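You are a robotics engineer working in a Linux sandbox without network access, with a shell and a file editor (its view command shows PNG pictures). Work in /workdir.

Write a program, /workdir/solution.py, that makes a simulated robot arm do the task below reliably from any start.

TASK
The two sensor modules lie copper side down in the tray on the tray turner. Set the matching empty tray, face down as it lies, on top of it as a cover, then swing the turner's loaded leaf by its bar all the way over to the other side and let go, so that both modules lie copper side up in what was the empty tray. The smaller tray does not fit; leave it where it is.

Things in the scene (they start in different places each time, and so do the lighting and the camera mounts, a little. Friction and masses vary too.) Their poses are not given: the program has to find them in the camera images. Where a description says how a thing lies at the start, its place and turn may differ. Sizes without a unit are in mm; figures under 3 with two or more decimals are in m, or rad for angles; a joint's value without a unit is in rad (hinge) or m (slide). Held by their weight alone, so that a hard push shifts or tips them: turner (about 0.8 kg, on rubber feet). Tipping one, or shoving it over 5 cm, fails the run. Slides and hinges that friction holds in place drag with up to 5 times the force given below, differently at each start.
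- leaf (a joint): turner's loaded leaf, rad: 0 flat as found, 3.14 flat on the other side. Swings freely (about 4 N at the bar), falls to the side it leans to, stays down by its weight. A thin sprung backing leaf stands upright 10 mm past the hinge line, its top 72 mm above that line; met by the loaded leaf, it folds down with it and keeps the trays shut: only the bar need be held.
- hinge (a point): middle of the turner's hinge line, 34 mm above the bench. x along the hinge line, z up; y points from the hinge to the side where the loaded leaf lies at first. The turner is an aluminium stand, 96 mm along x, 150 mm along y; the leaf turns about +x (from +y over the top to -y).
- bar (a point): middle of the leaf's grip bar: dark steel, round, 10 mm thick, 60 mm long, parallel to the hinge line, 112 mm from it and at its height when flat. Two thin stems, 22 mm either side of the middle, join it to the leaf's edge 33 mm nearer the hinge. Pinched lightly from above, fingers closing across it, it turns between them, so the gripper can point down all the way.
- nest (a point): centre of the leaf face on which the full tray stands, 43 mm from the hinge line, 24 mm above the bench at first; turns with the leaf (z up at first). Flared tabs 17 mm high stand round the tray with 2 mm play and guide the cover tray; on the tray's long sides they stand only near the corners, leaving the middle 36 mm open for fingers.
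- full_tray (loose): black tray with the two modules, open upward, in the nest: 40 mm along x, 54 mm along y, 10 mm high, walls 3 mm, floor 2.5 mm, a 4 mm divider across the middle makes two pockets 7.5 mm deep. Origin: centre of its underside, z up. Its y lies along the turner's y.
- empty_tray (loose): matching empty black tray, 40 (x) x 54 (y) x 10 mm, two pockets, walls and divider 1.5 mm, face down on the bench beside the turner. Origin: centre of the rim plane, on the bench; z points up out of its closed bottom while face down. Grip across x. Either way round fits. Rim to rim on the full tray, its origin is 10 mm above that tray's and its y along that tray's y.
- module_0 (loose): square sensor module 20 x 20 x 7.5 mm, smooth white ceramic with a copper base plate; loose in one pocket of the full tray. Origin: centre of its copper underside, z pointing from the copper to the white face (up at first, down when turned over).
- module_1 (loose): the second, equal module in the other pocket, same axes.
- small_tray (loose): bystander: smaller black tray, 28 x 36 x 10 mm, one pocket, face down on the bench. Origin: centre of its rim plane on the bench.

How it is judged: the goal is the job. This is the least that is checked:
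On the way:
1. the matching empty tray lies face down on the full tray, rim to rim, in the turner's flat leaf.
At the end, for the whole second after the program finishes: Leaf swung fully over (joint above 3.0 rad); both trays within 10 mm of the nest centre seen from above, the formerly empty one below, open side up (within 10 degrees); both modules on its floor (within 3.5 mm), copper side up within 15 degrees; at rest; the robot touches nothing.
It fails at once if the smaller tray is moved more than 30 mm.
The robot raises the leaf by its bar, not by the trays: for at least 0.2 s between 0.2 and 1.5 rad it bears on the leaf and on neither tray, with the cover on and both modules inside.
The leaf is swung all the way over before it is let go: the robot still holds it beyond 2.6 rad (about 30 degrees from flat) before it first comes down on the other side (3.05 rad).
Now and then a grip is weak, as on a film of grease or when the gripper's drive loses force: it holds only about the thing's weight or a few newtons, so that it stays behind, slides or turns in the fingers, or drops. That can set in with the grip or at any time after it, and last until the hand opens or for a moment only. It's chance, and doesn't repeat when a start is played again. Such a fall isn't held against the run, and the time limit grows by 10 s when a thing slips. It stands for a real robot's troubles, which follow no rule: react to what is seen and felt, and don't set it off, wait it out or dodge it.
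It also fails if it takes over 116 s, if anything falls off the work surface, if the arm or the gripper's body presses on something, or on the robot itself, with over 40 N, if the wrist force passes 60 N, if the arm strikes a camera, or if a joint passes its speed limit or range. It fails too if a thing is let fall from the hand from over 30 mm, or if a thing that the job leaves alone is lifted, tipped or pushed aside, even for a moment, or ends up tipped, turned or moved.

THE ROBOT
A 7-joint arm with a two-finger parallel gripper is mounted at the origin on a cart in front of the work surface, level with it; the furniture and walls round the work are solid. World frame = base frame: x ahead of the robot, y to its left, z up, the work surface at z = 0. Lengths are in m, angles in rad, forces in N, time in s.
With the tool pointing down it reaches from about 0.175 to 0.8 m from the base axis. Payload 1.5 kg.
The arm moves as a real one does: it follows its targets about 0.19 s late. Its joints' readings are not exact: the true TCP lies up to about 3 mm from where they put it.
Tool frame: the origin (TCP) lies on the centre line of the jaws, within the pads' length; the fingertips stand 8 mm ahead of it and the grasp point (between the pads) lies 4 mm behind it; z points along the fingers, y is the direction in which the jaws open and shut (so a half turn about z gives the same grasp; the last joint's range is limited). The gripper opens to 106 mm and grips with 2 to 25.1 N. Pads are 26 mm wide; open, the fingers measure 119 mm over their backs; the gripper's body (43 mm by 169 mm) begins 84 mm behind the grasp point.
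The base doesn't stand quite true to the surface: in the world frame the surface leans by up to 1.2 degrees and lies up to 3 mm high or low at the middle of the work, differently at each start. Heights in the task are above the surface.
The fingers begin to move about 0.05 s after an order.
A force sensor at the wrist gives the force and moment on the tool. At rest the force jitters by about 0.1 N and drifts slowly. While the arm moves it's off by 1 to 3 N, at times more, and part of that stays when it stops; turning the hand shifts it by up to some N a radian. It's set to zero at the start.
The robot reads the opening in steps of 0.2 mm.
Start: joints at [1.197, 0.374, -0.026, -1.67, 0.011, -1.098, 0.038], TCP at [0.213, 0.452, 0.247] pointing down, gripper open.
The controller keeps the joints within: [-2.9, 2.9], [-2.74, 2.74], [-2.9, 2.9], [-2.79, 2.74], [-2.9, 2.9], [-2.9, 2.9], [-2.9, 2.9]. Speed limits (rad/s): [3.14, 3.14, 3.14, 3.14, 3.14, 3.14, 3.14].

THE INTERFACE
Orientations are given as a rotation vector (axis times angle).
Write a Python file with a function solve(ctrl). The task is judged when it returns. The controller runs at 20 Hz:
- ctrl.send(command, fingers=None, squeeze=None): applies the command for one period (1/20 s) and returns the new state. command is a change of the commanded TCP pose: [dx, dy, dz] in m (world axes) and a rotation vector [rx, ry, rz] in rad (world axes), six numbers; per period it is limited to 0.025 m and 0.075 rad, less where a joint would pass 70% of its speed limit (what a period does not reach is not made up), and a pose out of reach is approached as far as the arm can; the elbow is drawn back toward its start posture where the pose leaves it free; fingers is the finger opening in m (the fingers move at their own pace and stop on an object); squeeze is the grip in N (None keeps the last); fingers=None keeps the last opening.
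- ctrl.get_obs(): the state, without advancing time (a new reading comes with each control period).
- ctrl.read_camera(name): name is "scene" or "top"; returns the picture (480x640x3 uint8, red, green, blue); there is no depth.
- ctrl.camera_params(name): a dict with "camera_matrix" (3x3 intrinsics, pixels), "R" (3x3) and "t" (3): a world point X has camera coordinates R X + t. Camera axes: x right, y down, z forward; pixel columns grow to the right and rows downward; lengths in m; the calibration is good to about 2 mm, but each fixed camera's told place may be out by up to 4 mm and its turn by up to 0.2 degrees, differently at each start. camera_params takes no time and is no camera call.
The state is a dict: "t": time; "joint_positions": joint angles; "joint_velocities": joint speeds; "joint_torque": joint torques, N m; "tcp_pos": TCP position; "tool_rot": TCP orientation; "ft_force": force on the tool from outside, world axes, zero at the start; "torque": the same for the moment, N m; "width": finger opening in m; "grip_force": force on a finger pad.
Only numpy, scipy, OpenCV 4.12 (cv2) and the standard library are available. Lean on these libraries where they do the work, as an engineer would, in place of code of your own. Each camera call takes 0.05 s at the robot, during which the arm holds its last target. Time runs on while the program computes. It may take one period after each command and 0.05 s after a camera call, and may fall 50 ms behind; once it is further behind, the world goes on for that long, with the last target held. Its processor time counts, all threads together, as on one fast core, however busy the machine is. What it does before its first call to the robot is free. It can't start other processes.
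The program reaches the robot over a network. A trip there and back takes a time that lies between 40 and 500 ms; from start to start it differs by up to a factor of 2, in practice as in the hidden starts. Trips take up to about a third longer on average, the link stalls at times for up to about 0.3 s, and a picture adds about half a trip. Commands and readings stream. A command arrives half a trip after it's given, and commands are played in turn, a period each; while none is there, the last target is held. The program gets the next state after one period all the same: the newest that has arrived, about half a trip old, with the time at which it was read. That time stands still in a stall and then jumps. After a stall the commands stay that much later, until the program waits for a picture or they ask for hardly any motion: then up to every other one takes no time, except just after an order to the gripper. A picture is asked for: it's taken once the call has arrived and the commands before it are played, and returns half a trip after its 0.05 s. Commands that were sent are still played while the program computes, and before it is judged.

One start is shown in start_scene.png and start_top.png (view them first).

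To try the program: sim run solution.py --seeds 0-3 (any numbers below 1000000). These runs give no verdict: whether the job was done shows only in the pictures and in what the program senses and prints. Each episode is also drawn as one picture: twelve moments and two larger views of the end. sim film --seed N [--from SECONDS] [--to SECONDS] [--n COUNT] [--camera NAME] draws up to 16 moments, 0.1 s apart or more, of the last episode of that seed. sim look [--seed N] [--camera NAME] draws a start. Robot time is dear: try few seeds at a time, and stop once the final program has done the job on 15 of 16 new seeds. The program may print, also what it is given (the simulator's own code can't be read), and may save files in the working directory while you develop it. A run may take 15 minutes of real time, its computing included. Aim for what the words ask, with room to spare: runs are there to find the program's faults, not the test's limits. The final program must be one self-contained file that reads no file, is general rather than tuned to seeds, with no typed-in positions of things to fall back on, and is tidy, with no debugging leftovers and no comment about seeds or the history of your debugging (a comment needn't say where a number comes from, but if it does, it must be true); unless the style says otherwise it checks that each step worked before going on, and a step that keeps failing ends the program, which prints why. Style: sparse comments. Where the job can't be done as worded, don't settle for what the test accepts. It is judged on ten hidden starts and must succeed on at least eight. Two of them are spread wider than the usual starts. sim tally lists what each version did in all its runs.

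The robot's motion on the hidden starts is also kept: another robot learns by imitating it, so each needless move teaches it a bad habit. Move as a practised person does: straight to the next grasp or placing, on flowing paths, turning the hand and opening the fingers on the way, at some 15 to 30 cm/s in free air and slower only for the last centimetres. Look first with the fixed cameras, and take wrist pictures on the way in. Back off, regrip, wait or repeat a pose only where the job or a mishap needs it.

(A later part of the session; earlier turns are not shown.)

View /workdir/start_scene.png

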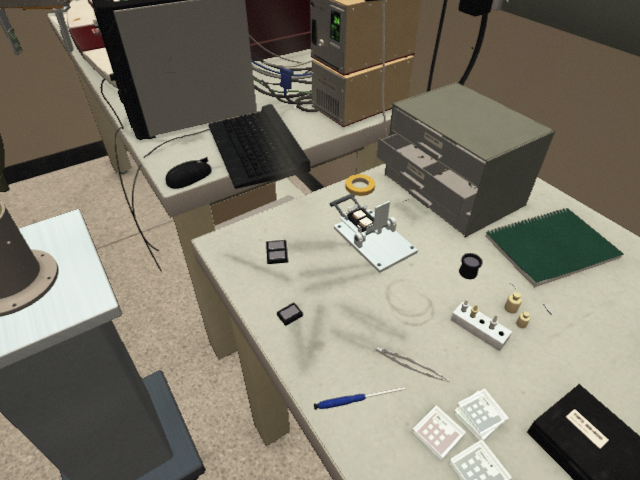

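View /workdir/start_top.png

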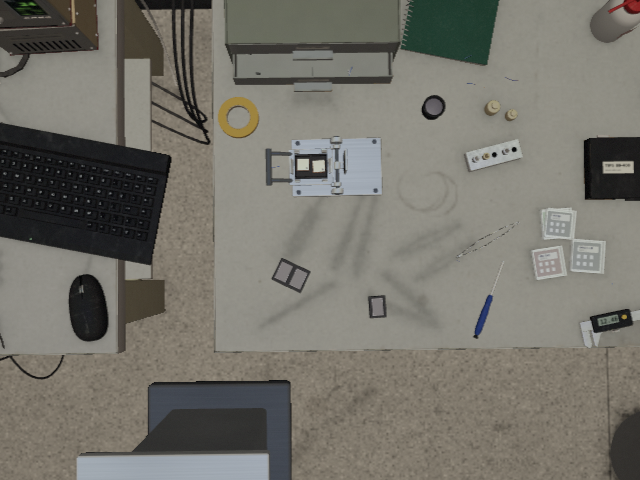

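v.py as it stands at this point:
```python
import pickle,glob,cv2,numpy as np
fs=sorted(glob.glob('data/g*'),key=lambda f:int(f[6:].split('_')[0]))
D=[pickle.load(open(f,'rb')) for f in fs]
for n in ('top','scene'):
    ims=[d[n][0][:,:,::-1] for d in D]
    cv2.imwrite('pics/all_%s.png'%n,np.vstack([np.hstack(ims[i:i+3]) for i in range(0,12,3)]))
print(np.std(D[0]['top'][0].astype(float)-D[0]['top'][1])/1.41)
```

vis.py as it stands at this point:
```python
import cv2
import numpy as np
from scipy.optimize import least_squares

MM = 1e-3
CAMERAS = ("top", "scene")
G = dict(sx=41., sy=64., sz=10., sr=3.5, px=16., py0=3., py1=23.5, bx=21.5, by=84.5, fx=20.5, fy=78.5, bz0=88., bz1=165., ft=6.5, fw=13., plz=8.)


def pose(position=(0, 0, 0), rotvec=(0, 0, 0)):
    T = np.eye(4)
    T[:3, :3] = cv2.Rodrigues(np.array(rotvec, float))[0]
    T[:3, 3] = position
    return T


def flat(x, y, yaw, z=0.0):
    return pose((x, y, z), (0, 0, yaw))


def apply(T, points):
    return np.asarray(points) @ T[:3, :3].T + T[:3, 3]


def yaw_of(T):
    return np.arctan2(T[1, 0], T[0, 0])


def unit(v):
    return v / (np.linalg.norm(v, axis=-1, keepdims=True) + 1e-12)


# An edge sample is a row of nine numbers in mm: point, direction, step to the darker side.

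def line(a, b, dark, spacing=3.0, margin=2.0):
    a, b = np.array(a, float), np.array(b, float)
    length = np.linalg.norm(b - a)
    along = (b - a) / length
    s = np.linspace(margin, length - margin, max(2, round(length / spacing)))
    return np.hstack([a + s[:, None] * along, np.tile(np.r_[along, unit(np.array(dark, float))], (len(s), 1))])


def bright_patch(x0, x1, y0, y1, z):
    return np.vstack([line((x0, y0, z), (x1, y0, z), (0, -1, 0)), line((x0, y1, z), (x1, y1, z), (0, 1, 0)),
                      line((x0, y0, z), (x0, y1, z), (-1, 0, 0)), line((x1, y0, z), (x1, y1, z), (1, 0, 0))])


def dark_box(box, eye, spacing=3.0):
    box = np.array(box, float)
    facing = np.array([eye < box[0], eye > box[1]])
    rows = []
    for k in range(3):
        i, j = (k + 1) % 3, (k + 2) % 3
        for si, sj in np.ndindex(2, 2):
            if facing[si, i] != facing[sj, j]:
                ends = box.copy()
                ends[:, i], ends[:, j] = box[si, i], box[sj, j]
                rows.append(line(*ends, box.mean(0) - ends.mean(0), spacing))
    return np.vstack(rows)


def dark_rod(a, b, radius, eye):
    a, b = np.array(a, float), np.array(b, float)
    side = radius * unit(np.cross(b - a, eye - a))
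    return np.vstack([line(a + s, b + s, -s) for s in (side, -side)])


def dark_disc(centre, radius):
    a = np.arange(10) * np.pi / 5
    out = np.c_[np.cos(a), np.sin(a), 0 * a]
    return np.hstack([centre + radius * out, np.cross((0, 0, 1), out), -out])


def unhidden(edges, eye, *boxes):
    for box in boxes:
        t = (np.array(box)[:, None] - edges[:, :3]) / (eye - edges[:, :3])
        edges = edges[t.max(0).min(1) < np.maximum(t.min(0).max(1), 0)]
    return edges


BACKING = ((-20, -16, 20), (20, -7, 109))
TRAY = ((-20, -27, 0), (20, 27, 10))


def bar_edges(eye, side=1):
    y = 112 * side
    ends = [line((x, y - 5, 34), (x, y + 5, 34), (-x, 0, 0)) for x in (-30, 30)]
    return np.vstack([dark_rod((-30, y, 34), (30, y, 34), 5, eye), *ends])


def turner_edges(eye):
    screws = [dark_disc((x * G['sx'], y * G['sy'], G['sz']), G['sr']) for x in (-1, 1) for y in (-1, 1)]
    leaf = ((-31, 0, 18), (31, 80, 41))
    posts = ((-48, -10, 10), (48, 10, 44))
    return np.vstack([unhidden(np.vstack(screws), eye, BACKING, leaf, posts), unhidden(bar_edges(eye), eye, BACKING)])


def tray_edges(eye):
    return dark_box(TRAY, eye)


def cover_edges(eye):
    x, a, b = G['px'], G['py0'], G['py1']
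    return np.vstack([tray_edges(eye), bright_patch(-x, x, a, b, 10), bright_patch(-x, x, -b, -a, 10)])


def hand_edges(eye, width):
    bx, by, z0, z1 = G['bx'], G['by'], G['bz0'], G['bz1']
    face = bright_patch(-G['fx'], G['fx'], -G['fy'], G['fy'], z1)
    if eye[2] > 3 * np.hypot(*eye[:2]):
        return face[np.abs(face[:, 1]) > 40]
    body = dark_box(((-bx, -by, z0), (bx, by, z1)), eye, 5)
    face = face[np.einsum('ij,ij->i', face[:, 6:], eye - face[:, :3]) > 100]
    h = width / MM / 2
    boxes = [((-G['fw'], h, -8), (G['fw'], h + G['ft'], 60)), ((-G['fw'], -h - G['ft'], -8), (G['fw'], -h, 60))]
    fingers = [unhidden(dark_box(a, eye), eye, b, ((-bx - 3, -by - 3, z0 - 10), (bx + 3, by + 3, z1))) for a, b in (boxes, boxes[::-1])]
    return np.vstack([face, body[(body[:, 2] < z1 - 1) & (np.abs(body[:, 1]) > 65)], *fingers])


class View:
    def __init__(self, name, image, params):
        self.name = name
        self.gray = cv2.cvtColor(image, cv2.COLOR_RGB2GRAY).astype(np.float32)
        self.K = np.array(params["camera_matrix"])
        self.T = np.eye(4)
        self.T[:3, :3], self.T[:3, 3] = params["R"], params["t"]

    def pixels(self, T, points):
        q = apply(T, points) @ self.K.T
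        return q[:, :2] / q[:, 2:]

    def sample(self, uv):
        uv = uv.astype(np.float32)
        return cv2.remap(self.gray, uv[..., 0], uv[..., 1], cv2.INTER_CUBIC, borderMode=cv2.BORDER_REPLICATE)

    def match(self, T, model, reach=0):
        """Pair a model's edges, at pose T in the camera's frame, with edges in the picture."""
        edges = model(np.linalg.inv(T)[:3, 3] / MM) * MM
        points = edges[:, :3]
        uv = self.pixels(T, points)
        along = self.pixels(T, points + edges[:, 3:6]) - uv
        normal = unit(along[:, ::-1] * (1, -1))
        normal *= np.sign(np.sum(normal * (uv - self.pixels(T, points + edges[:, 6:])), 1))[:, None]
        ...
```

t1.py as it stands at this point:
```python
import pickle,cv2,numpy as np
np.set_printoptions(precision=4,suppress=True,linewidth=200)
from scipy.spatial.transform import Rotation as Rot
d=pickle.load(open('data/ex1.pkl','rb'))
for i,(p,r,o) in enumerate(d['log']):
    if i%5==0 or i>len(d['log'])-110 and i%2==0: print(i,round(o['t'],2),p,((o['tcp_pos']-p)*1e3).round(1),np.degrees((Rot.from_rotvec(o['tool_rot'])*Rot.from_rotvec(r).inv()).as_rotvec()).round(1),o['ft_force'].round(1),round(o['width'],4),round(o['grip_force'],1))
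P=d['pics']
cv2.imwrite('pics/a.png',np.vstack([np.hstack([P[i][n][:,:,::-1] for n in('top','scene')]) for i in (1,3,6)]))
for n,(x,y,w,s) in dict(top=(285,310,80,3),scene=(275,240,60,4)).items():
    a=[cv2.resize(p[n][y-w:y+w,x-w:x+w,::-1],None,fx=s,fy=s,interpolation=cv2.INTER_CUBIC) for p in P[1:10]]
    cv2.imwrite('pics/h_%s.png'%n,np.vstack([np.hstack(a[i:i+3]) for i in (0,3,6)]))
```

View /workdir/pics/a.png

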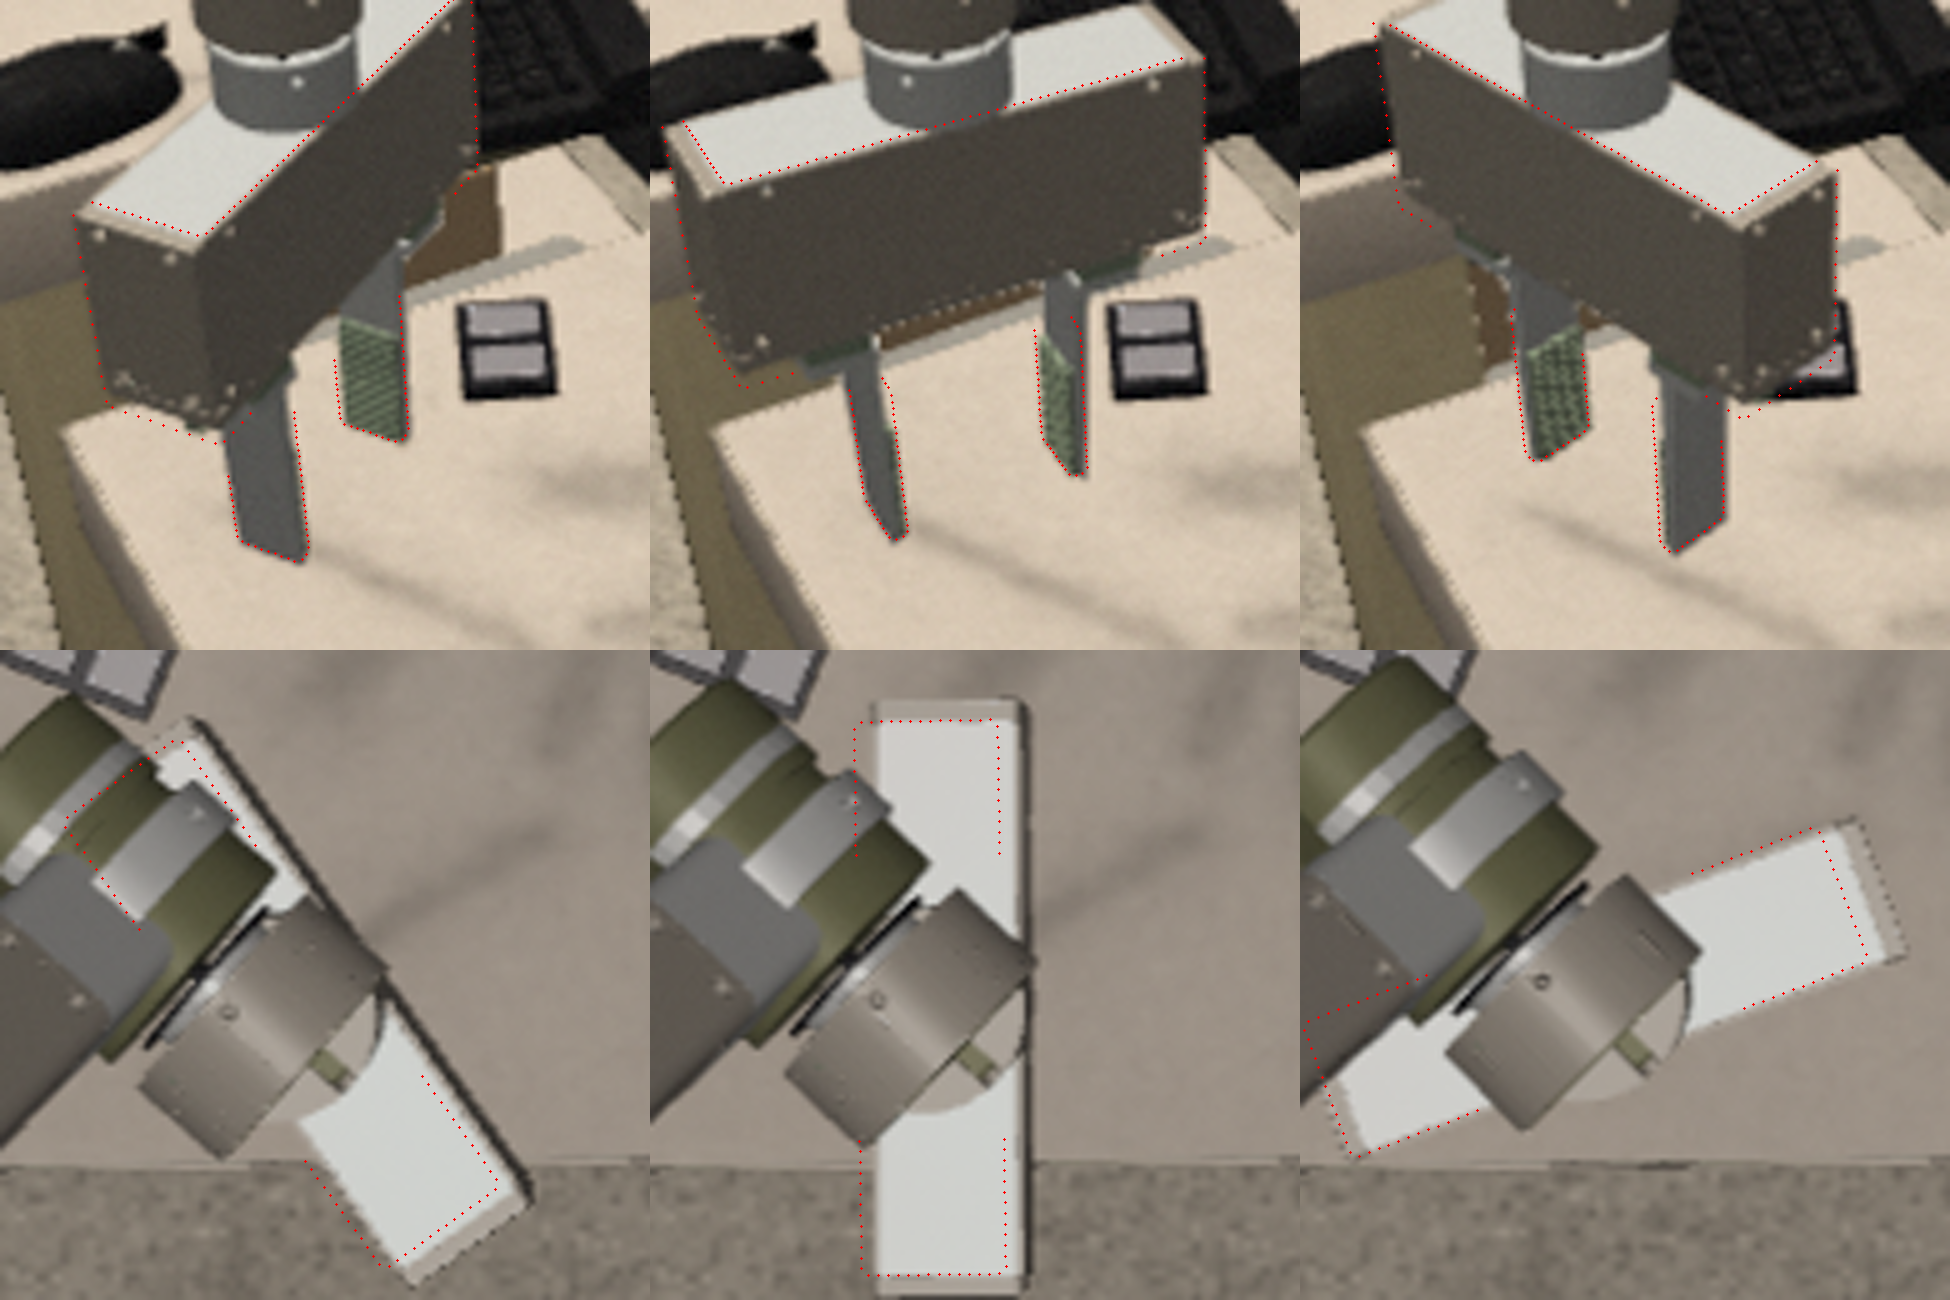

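```bash
cd /workdir; python3 - <<'E'
s=open('vis.py').read()
s=s[:s.index('def hand_edges')]
s=s.replace("bz0=88.","bz0=94.")
s+='''def hand_edges(eye, width):
    bx, by, z0, z1 = G['bx'], G['by'], G['bz0'], G['bz1']
    if eye[2] > 2 * np.hypot(*eye[:2]):
        face = bright_patch(-G['fx'], G['fx'], -G['fy'], G['fy'], z1)
        return face[np.abs(face[:, 1]) > 40]
    face = bright_patch(-bx, bx, -by, by, z1)
    face = face[np.sum(face[:, 6:] * (eye - face[:, :3]), 1) > 100]
    gap = width / MM / 2
    left = ((-G['fw'], gap, -8), (G['fw'], gap + G['ft'], 35))
    right = ((-G['fw'], -gap - G['ft'], -8), (G['fw'], -gap, 35))
    body = ((-bx - 3, -by - 3, 80), (bx + 3, by + 3, z1))
    fingers = np.vstack([unhidden(dark_box(a, eye, 2), eye, (b[0], (*b[1][:2], 90)), body) for a, b in ((left, right), (right, left))])
    return np.vstack([face[::2], fingers[fingers[:, 2] < 34]])


class View:
    def __init__(self, name, image, params):
        self.name = name
        self.gray = cv2.cvtColor(image, cv2.COLOR_RGB2GRAY).astype(np.float32)
        self.K = np.array(params["camera_matrix"])
        self.T = np.eye(4)
        self.T[:3, :3], self.T[:3, 3] = params["R"], params["t"]

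    def pixels(self, T, points):
        q = apply(T, points) @ self.K.T
        return q[:, :2] / q[:, 2:]

    def sample(self, uv):
        uv = uv.astype(np.float32)
        return cv2.remap(self.gray, uv[..., 0], uv[..., 1], cv2.INTER_CUBIC, borderMode=cv2.BORDER_REPLICATE)

    def contrast(self, uv, normal):
        light, dark = (self.sample(uv + s * normal[:, None]) for s in (0.75, -0.75))
        return (light - dark) / (light + dark + 40)


class Sighting:
    """Edges of a model, at pose T in a camera's frame, paired with the edges in its picture."""

    def __init__(self, view, T, model, reach=0, window=1.75):
        edges = model(np.linalg.inv(T)[:3, 3] / MM) * MM
        points = edges[:, :3]
        uv = view.pixels(T, points)
        normal = unit((view.pixels(T, points + edges[:, 3:6]) - uv)[:, ::-1] * (1, -1))
        normal *= np.sign(np.sum(normal * (uv - view.pixels(T, points + edges[:, 6:])), 1))[:, None]
        if reach:
            shifts = np.mgrid[-reach:reach + 1, -reach:reach + 1].reshape(2, -1).T
            votes = np.clip(view.contrast(uv[:, None] + shifts, normal), 0, 0.1).sum(0)
            uv = uv + shifts[votes.argmax()]
        steps = np.arange(-window, window + 0.01, 0.125)
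        profile = view.contrast(uv[:, None] + steps[:, None] * normal[:, None], normal)
        peak = profile.argmax(1)
        found = (profile.max(1) > 0.025) & (peak > 0) & (peak < len(steps) - 1)
        self.view, self.count, self.edges = view, len(points), edges[found]
        self.points, self.normal = points[found], normal[found]
        self.level = (np.sum(normal * uv, 1) + steps[peak])[found]

    def misfit(self, T):
        return np.sum(self.normal * self.view.pixels(T, self.points), 1) - self.level

    def support(self, T):
        return np.sum(np.abs(self.misfit(T)) < 0.7) / max(self.count, 1)


def paint(boxes, yaw, half):
    fine = 4
    canvas = np.zeros((2 * half * fine + fine,) * 2, np.float32)
    turn = flat(0, 0, yaw)[:2, :2]
    for x0, x1, y0, y1, shade in boxes:
        corners = np.array([(x0, y0), (x1, y0), (x1, y1), (x0, y1)]) @ turn.T * MM / GRID * fine
        cv2.fillConvexPoly(canvas, np.int32(np.round(corners + (len(canvas) - 1) / 2)), shade)
    return cv2.resize(canvas, (2 * half + 1,) * 2, interpolation=cv2.INTER_AREA)


GRID = 0.003
TURNER_LOOK = [(-48, 48, -118, 32, 0.25), (-20, 20, -27, 27, -0.6), (-10, 10, 3, 23, 0.3), (-10, 10, -23, -3, 0.3),
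               (-30, 30, 64, 74, -0.6), (-24, -20, 34, 64, -0.5), (20, 24, 34, 64, -0.5), (-28, 28, -46, -40, -0.4)]
COVER_LOOK = [(-20, 20, -27, 27, -0.6), (-16, 16, 3, 23, -0.1), (-16, 16, -23, -3, -0.1)]
TURNER_TEMPLATES = [(a, paint(TURNER_LOOK, a, 27)) for a in np.radians(np.arange(0, 360, 6))]
COVER_TEMPLATES = [(a, paint(COVER_LOOK, a, 13)) for a in np.radians(np.arange(0, 180, 7.5))]


def candidates(view, camera, templates, height, count):
    """Best template matches in a plan of the arm's reach, as poses in the world."""
    xs, ys = np.arange(0.12, 0.88, GRID), np.arange(-0.8, 0.2, GRID)
    grid = np.stack([*np.meshgrid(xs, ys), np.full((len(ys), len(xs)), height)], -1)
    plan = view.sample(view.pixels(camera, grid.reshape(-1, 3)).reshape(len(ys), len(xs), 2))
    bench = cv2.medianBlur(np.clip(plan, 0, 255).astype(np.uint8), 61).astype(np.float32)
    plan = np.clip(np.log((np.abs(plan) + 10) / (bench + 10)), -0.6, 0.3)
    scores = np.array([cv2.matchTemplate(plan, t, cv2.TM_CCOEFF_NORMED) for _, t in templates])
    best, half = scores.max(0), len(templates[0][1]) // 2
    for _ in range(count):
        col, row = cv2.minMaxLoc(best)[3]
        yield flat(xs[col + half], ys[row + half], templates[scores[:, row, col].argmax()][0], height)
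        cv2.circle(best, (col, row), 6, -1, -1)


DEG = np.pi / 180
NEST = pose((0, 0.043, 0.024))


class Scene:
    """Joint estimate of both cameras and the things, in the frame of the arm's own readings."""

    def __init__(self):
        self.base, self.slack, self.fix, self.seen = {}, {}, {}, {}
        for name in CAMERAS:
            self.add(name, np.eye(4), [0.003] * 3 + [0.15 * DEG] * 3)

    def add(self, name, base, slack):
        self.base[name], self.slack[name], self.fix[name] = base, np.array(slack), np.zeros(6)
        self.seen = {key: s for key, s in self.seen.items() if key[1] != name}

    def local(self, name):
        fix = self.fix[name] * self.slack[name]
        return self.base[name] @ pose(fix[:3], fix[3:])

    def world(self, name):
        return self.local("turner") @ self.local(name) if name in ("tray", "cover") else self.local(name)

    def camera(self, view):
        return self.local(view.name) @ view.T

    def adjust(self, free):
        pairs = [(key, s) for key, s in self.seen.items() if key[0] in free or key[1] in free]

        def residuals(x):
            self.fix.update(zip(free, x.reshape(-1, 6)))
            frames = {name: self.world(name) for name in self.base}
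            r = np.concatenate([s.misfit(frames[cam] @ s.view.T @ frames[name]) for (cam, name), s in pairs])
            return np.r_[1.5 * r / np.hypot(1, r / 0.8), x]

        start = np.concatenate([self.fix[name] for name in free])
        residuals(least_squares(residuals, start, method="lm", x_scale=1.0, ftol=1e-2, max_nfev=8 * len(start)).x)

    def sight(self, view, name, model, reach=0, window=1.75):
        self.seen[view.name, name] = Sighting(view, self.camera(view) @ self.world(name), model, reach, window)

    def support(self, view, name):
        return self.seen[view.name, name].support(self.camera(view) @ self.world(name))

    def track(self, view, name, model):
        for reach, window in ((2, 2.5), (0, 1.75)):
            self.sight(view, name, model, reach, window)
            self.adjust([name])
        return self.support(view, name)

    def find(self, view, name, model, guesses, slack):
        for guess in guesses:
            self.add(name, guess, slack)
            sup = self.track(view, name, model)
            if sup > 0.7:
                return True
            print('reject', name, guess[:3, 3], sup)
        return False

    def refine(self, views, models, reach):
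        for r in (reach, 0):
            for view in views:
                for name, model in models.items():
                    self.sight(view, name, model, r)
            self.adjust(list(self.base))

    def survey(self, top, side):
        guesses = (g @ pose((0, -0.043, -0.034)) for g in candidates(top, top.T, TURNER_TEMPLATES, 0.034, 4))
        assert self.find(top, "turner", turner_edges, guesses, [0.02, 0.02, 0.004, 0.7 * DEG, 0.7 * DEG, 0.2])
        self.add("tray", NEST, [0.002, 0.002, 0, 0, 0, 0.05])
        self.track(top, "tray", tray_edges)
        to_turner = np.linalg.inv(self.world("turner"))
        guesses = (to_turner @ g for g in candidates(top, top.T, COVER_TEMPLATES, 0.01, 8))
        guesses = (flat(*g[:2, 3], yaw_of(g)) for g in guesses if np.any(np.abs(g[:2, 3]) > (0.048, 0.075)))
        assert self.find(top, "cover", cover_edges, guesses, [0.02, 0.02, 0, 0, 0, 0.2])
        self.refine([side], {"turner": turner_edges, "cover": cover_edges}, 9)
'''
open('vis.py','w').write(s)
E
cat > t3.py <<'E'
import time
from v import D
from vis import *
cv2.setNumThreads(1)
np.set_printoptions(precision=2,suppress=True,linewidth=200)
def run(d):
    V=[View(n,d[n][0],d[n+'_p']) for n in CAMERAS];S=Scene();S.survey(*V);return S,V
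def draw(S,v,im,names,c,w,s):
    c=np.int32(v.pixels(S.camera(v),[c])[0]);im=cv2.copyMakeBorder(im,w,w,w,w,0)
    im=cv2.resize(im[c[1]:c[1]+2*w,c[0]:c[0]+2*w,::-1],None,fx=s,fy=s,interpolation=cv2.INTER_CUBIC)
    for n in names:
        if (v.name,n) not in S.seen: continue
        g=S.seen[v.name,n];T=S.camera(v)@S.world(n)
        for u,r in zip(v.pixels(T,g.points),g.misfit(T)): cv2.circle(im,tuple(np.int32((u-c+w+.5)*s)),1,(0,255,0) if abs(r)<.7 else (0,0,255),-1)
    return im
def groups(SS):
    acc={}
    for S in SS:
        for (cam,n),g in S.seen.items():
            T=S.camera(g.view)@S.world(n);r=g.misfit(T)
            for e,q in zip(g.edges/MM,r):
                k=np.abs(e[3:6]).argmax()
                if n=='turner' and e[2]<20:key='screw'
                elif n=='turner': key='barend' if k==1 else 'bar'
                else: key='xyz'[k]+str(np.abs(np.delete(e[:3],k)).round(1))
                if n=='hand' and abs(e[2])<40: key='finger'+'xyz'[k]
                if abs(q)<1.2:acc.setdefault((n,cam,key),[]).append(q)
    for k in sorted(acc): print(k,len(acc[k]),'%.2f %.2f'%(np.mean(acc[k]),np.std(acc[k])))
if __name__=='__main__':
    out=[];SS=[]
    for d in D:
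        t=time.process_time();S,V=run(d);SS.append(S)
        T=S.world('turner');C=S.local('cover');F=S.local('tray')
        print('%.2fs'%(time.process_time()-t),T[:3,3]/MM,cv2.Rodrigues(T[:3,:3])[0].ravel()/DEG,'cover',C[:2,3]/MM,round(yaw_of(C)/DEG),'tray',F[:2,3]/MM,round(yaw_of(F)/DEG,1),np.array([S.support(s.view,k[1]) for k,s in S.seen.items()]))
        out.append(np.hstack([draw(S,v,d[v.name][0],['turner','tray','cover'],apply(S.world(n),[0,.03*(n=='turner'),.02*(n=='turner')]),w,s) for v in V for n,w,s in(('turner',60,4),('cover',24,10))]))
    cv2.imwrite('pics/a.png',np.vstack([out[i] for i in (2,6,7,11)]))
    groups(SS)
    for sz in (6,8,10,12,14):
        G['sz']=sz;SS=[run(d)[0] for d in D]
        print(sz,np.mean([np.mean(np.minimum(g.misfit(S.camera(g.view)@S.world(k[1]))**2,.5)) for S in SS for k,g in S.seen.items() if k[1]=='turner']),np.mean([S.world('turner')[2,3] for S in SS])/MM,np.mean([S.world('turner')[2,1] for S in SS])/DEG)
E
python3 t3.py
```

View /workdir/pics/a.png

```text
0.7644368538640616
0.32s [ 545.24 -336.82   -0.96] [-0.07  0.39 -9.29] cover [-100.33  199.84] 170 tray [-0.49 43.34] -0.1 [1.   0.9  0.99 0.83 0.99]
0.32s [ 642.24 -249.13   -5.93] [-0.84 -0.42 -4.99] cover [-182.48  -26.45] 112 tray [-0.26 42.71] 0.7 [1.   0.93 1.   0.76 0.96]
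0.31s [ 580.1  -154.89   -4.85] [ 1.3  -0.68 -3.39] cover [ -57.23 -154.87] 39 tray [-0.19 42.58] -0.7 [0.93 0.9  0.99 0.36 0.96]
0.29s [ 627.33 -269.6    -1.4 ] [-0.99 -1.11 15.05] cover [-86.5  179.47] 142 tray [-0.5 42.8] 0.1 [1.   0.88 0.95 0.8  0.93]
0.31s [ 568.07 -260.36   -4.9 ] [ -0.5   -1.09 -28.01] cover [ -93.97 -200.96] 121 tray [-0.11 42.31] -0.0 [0.97 0.84 0.97 0.76 0.99]
0.29s [ 633.24 -247.81   -3.81] [ 0.28 -1.14  8.06] cover [-125.48  -12.44] 137 tray [-0.43 42.92] -0.3 [0.97 0.81 0.96 0.74 0.91]
0.30s [ 461.74 -305.41    1.33] [-0.76  0.63 -0.37] cover [-60.95 138.47] 78 tray [-0.19 43.14] -0.2 [0.99 1.   1.   0.86 1.  ]
0.29s [ 499.71 -320.08   -2.53] [ -0.06   0.05 -33.06] cover [-123.73  129.5 ] 138 tray [-0.38 43.22] 0.3 [0.99 0.96 0.98 0.78 0.99]
0.31s [ 612.94 -249.32   -3.65] [-0.04 -0.77 20.09] cover [-150.33 -143.19] 29 tray [-0.39 43.38] -0.6 [0.95 0.93 1.   0.8  0.92]
0.28s [ 458.54 -231.11   -3.92] [ 0.38  0.4  -2.06] cover [  11.49 -151.95] 136 tray [-0.18 42.9 ] -0.0 [0.98 0.87 0.99 0.62 1.  ]
0.30s [ 494.96 -314.45   -1.7 ] [-0.37  0.23 -5.23] cover [-72.79 131.15] 152 tray [ 0.05 42.76] 0.5 [0.99 0.96 0.99 0.82 1.  ]
0.28s [ 610.74 -305.62   -5.46] [ -1.32  -1.4  -33.01] cover [-112.14   -7.36] 107 tray [-0.44 42.58] -0.1 [1.   0.79 0.98 0.8  0.93]
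('cover', 'scene', 'x[ 3. 10.]') 264 0.04 0.18
('cover', 'scene', 'x[23.5 10. ]') 264 0.16 0.33
('cover', 'scene', 'x[27.  0.]') 156 0.34 0.27
('cover', 'scene', 'x[27. 10.]') 156 0.04 0.28
('cover', 'scene', 'y[16. 10.]') 335 -0.15 0.19
('cover', 'scene', 'y[20.  0.]') 216 0.38 0.20
('cover', 'scene', 'y[20. 10.]') 216 0.26 0.21
('cover', 'scene', 'z[20. 27.]') 72 0.31 0.25
('cover', 'top', 'x[ 3. 10.]') 264 -0.19 0.17
('cover', 'top', 'x[23.5 10. ]') 264 0.24 0.21
('cover', 'top', 'x[27.  0.]') 143 0.02 0.21
('cover', 'top', 'x[27. 10.]') 169 0.03 0.19
('cover', 'top', 'y[16. 10.]') 336 -0.36 0.21
('cover', 'top', 'y[20.  0.]') 144 -0.02 0.17
('cover', 'top', 'y[20. 10.]') 288 0.08 0.25
('cover', 'top', 'z[20. 27.]') 72 0.36 0.30
('tray', 'top', 'x[27.  0.]') 91 0.47 0.26
('tray', 'top', 'x[27. 10.]') 221 0.40 0.20
('tray', 'top', 'y[20.  0.]') 179 0.15 0.21
('tray', 'top', 'y[20. 10.]') 242 0.21 0.29
('tray', 'top', 'z[20. 27.]') 59 0.58 0.33
('turner', 'scene', 'bar') 437 0.21 0.28
('turner', 'scene', 'barend') 68 -0.32 0.42
('turner', 'scene', 'screw') 327 0.07 0.59
('turner', 'top', 'bar') 473 0.08 0.22
('turner', 'top', 'barend') 72 -0.15 0.19
('turner', 'top', 'screw') 479 0.03 0.28
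6 0.12738326597496366 -3.1715748318188433 -0.33043892002440406
8 0.1323221496487698 -3.1564534558204596 -0.5445803500532341
10 0.13192260305968673 -3.149113539266357 -0.21927879025786223
12 0.1039800790224304 -2.9965093356077492 0.04303894949688632
14 0.08865485991009238 -2.728195152502808 0.27234628446665526
```

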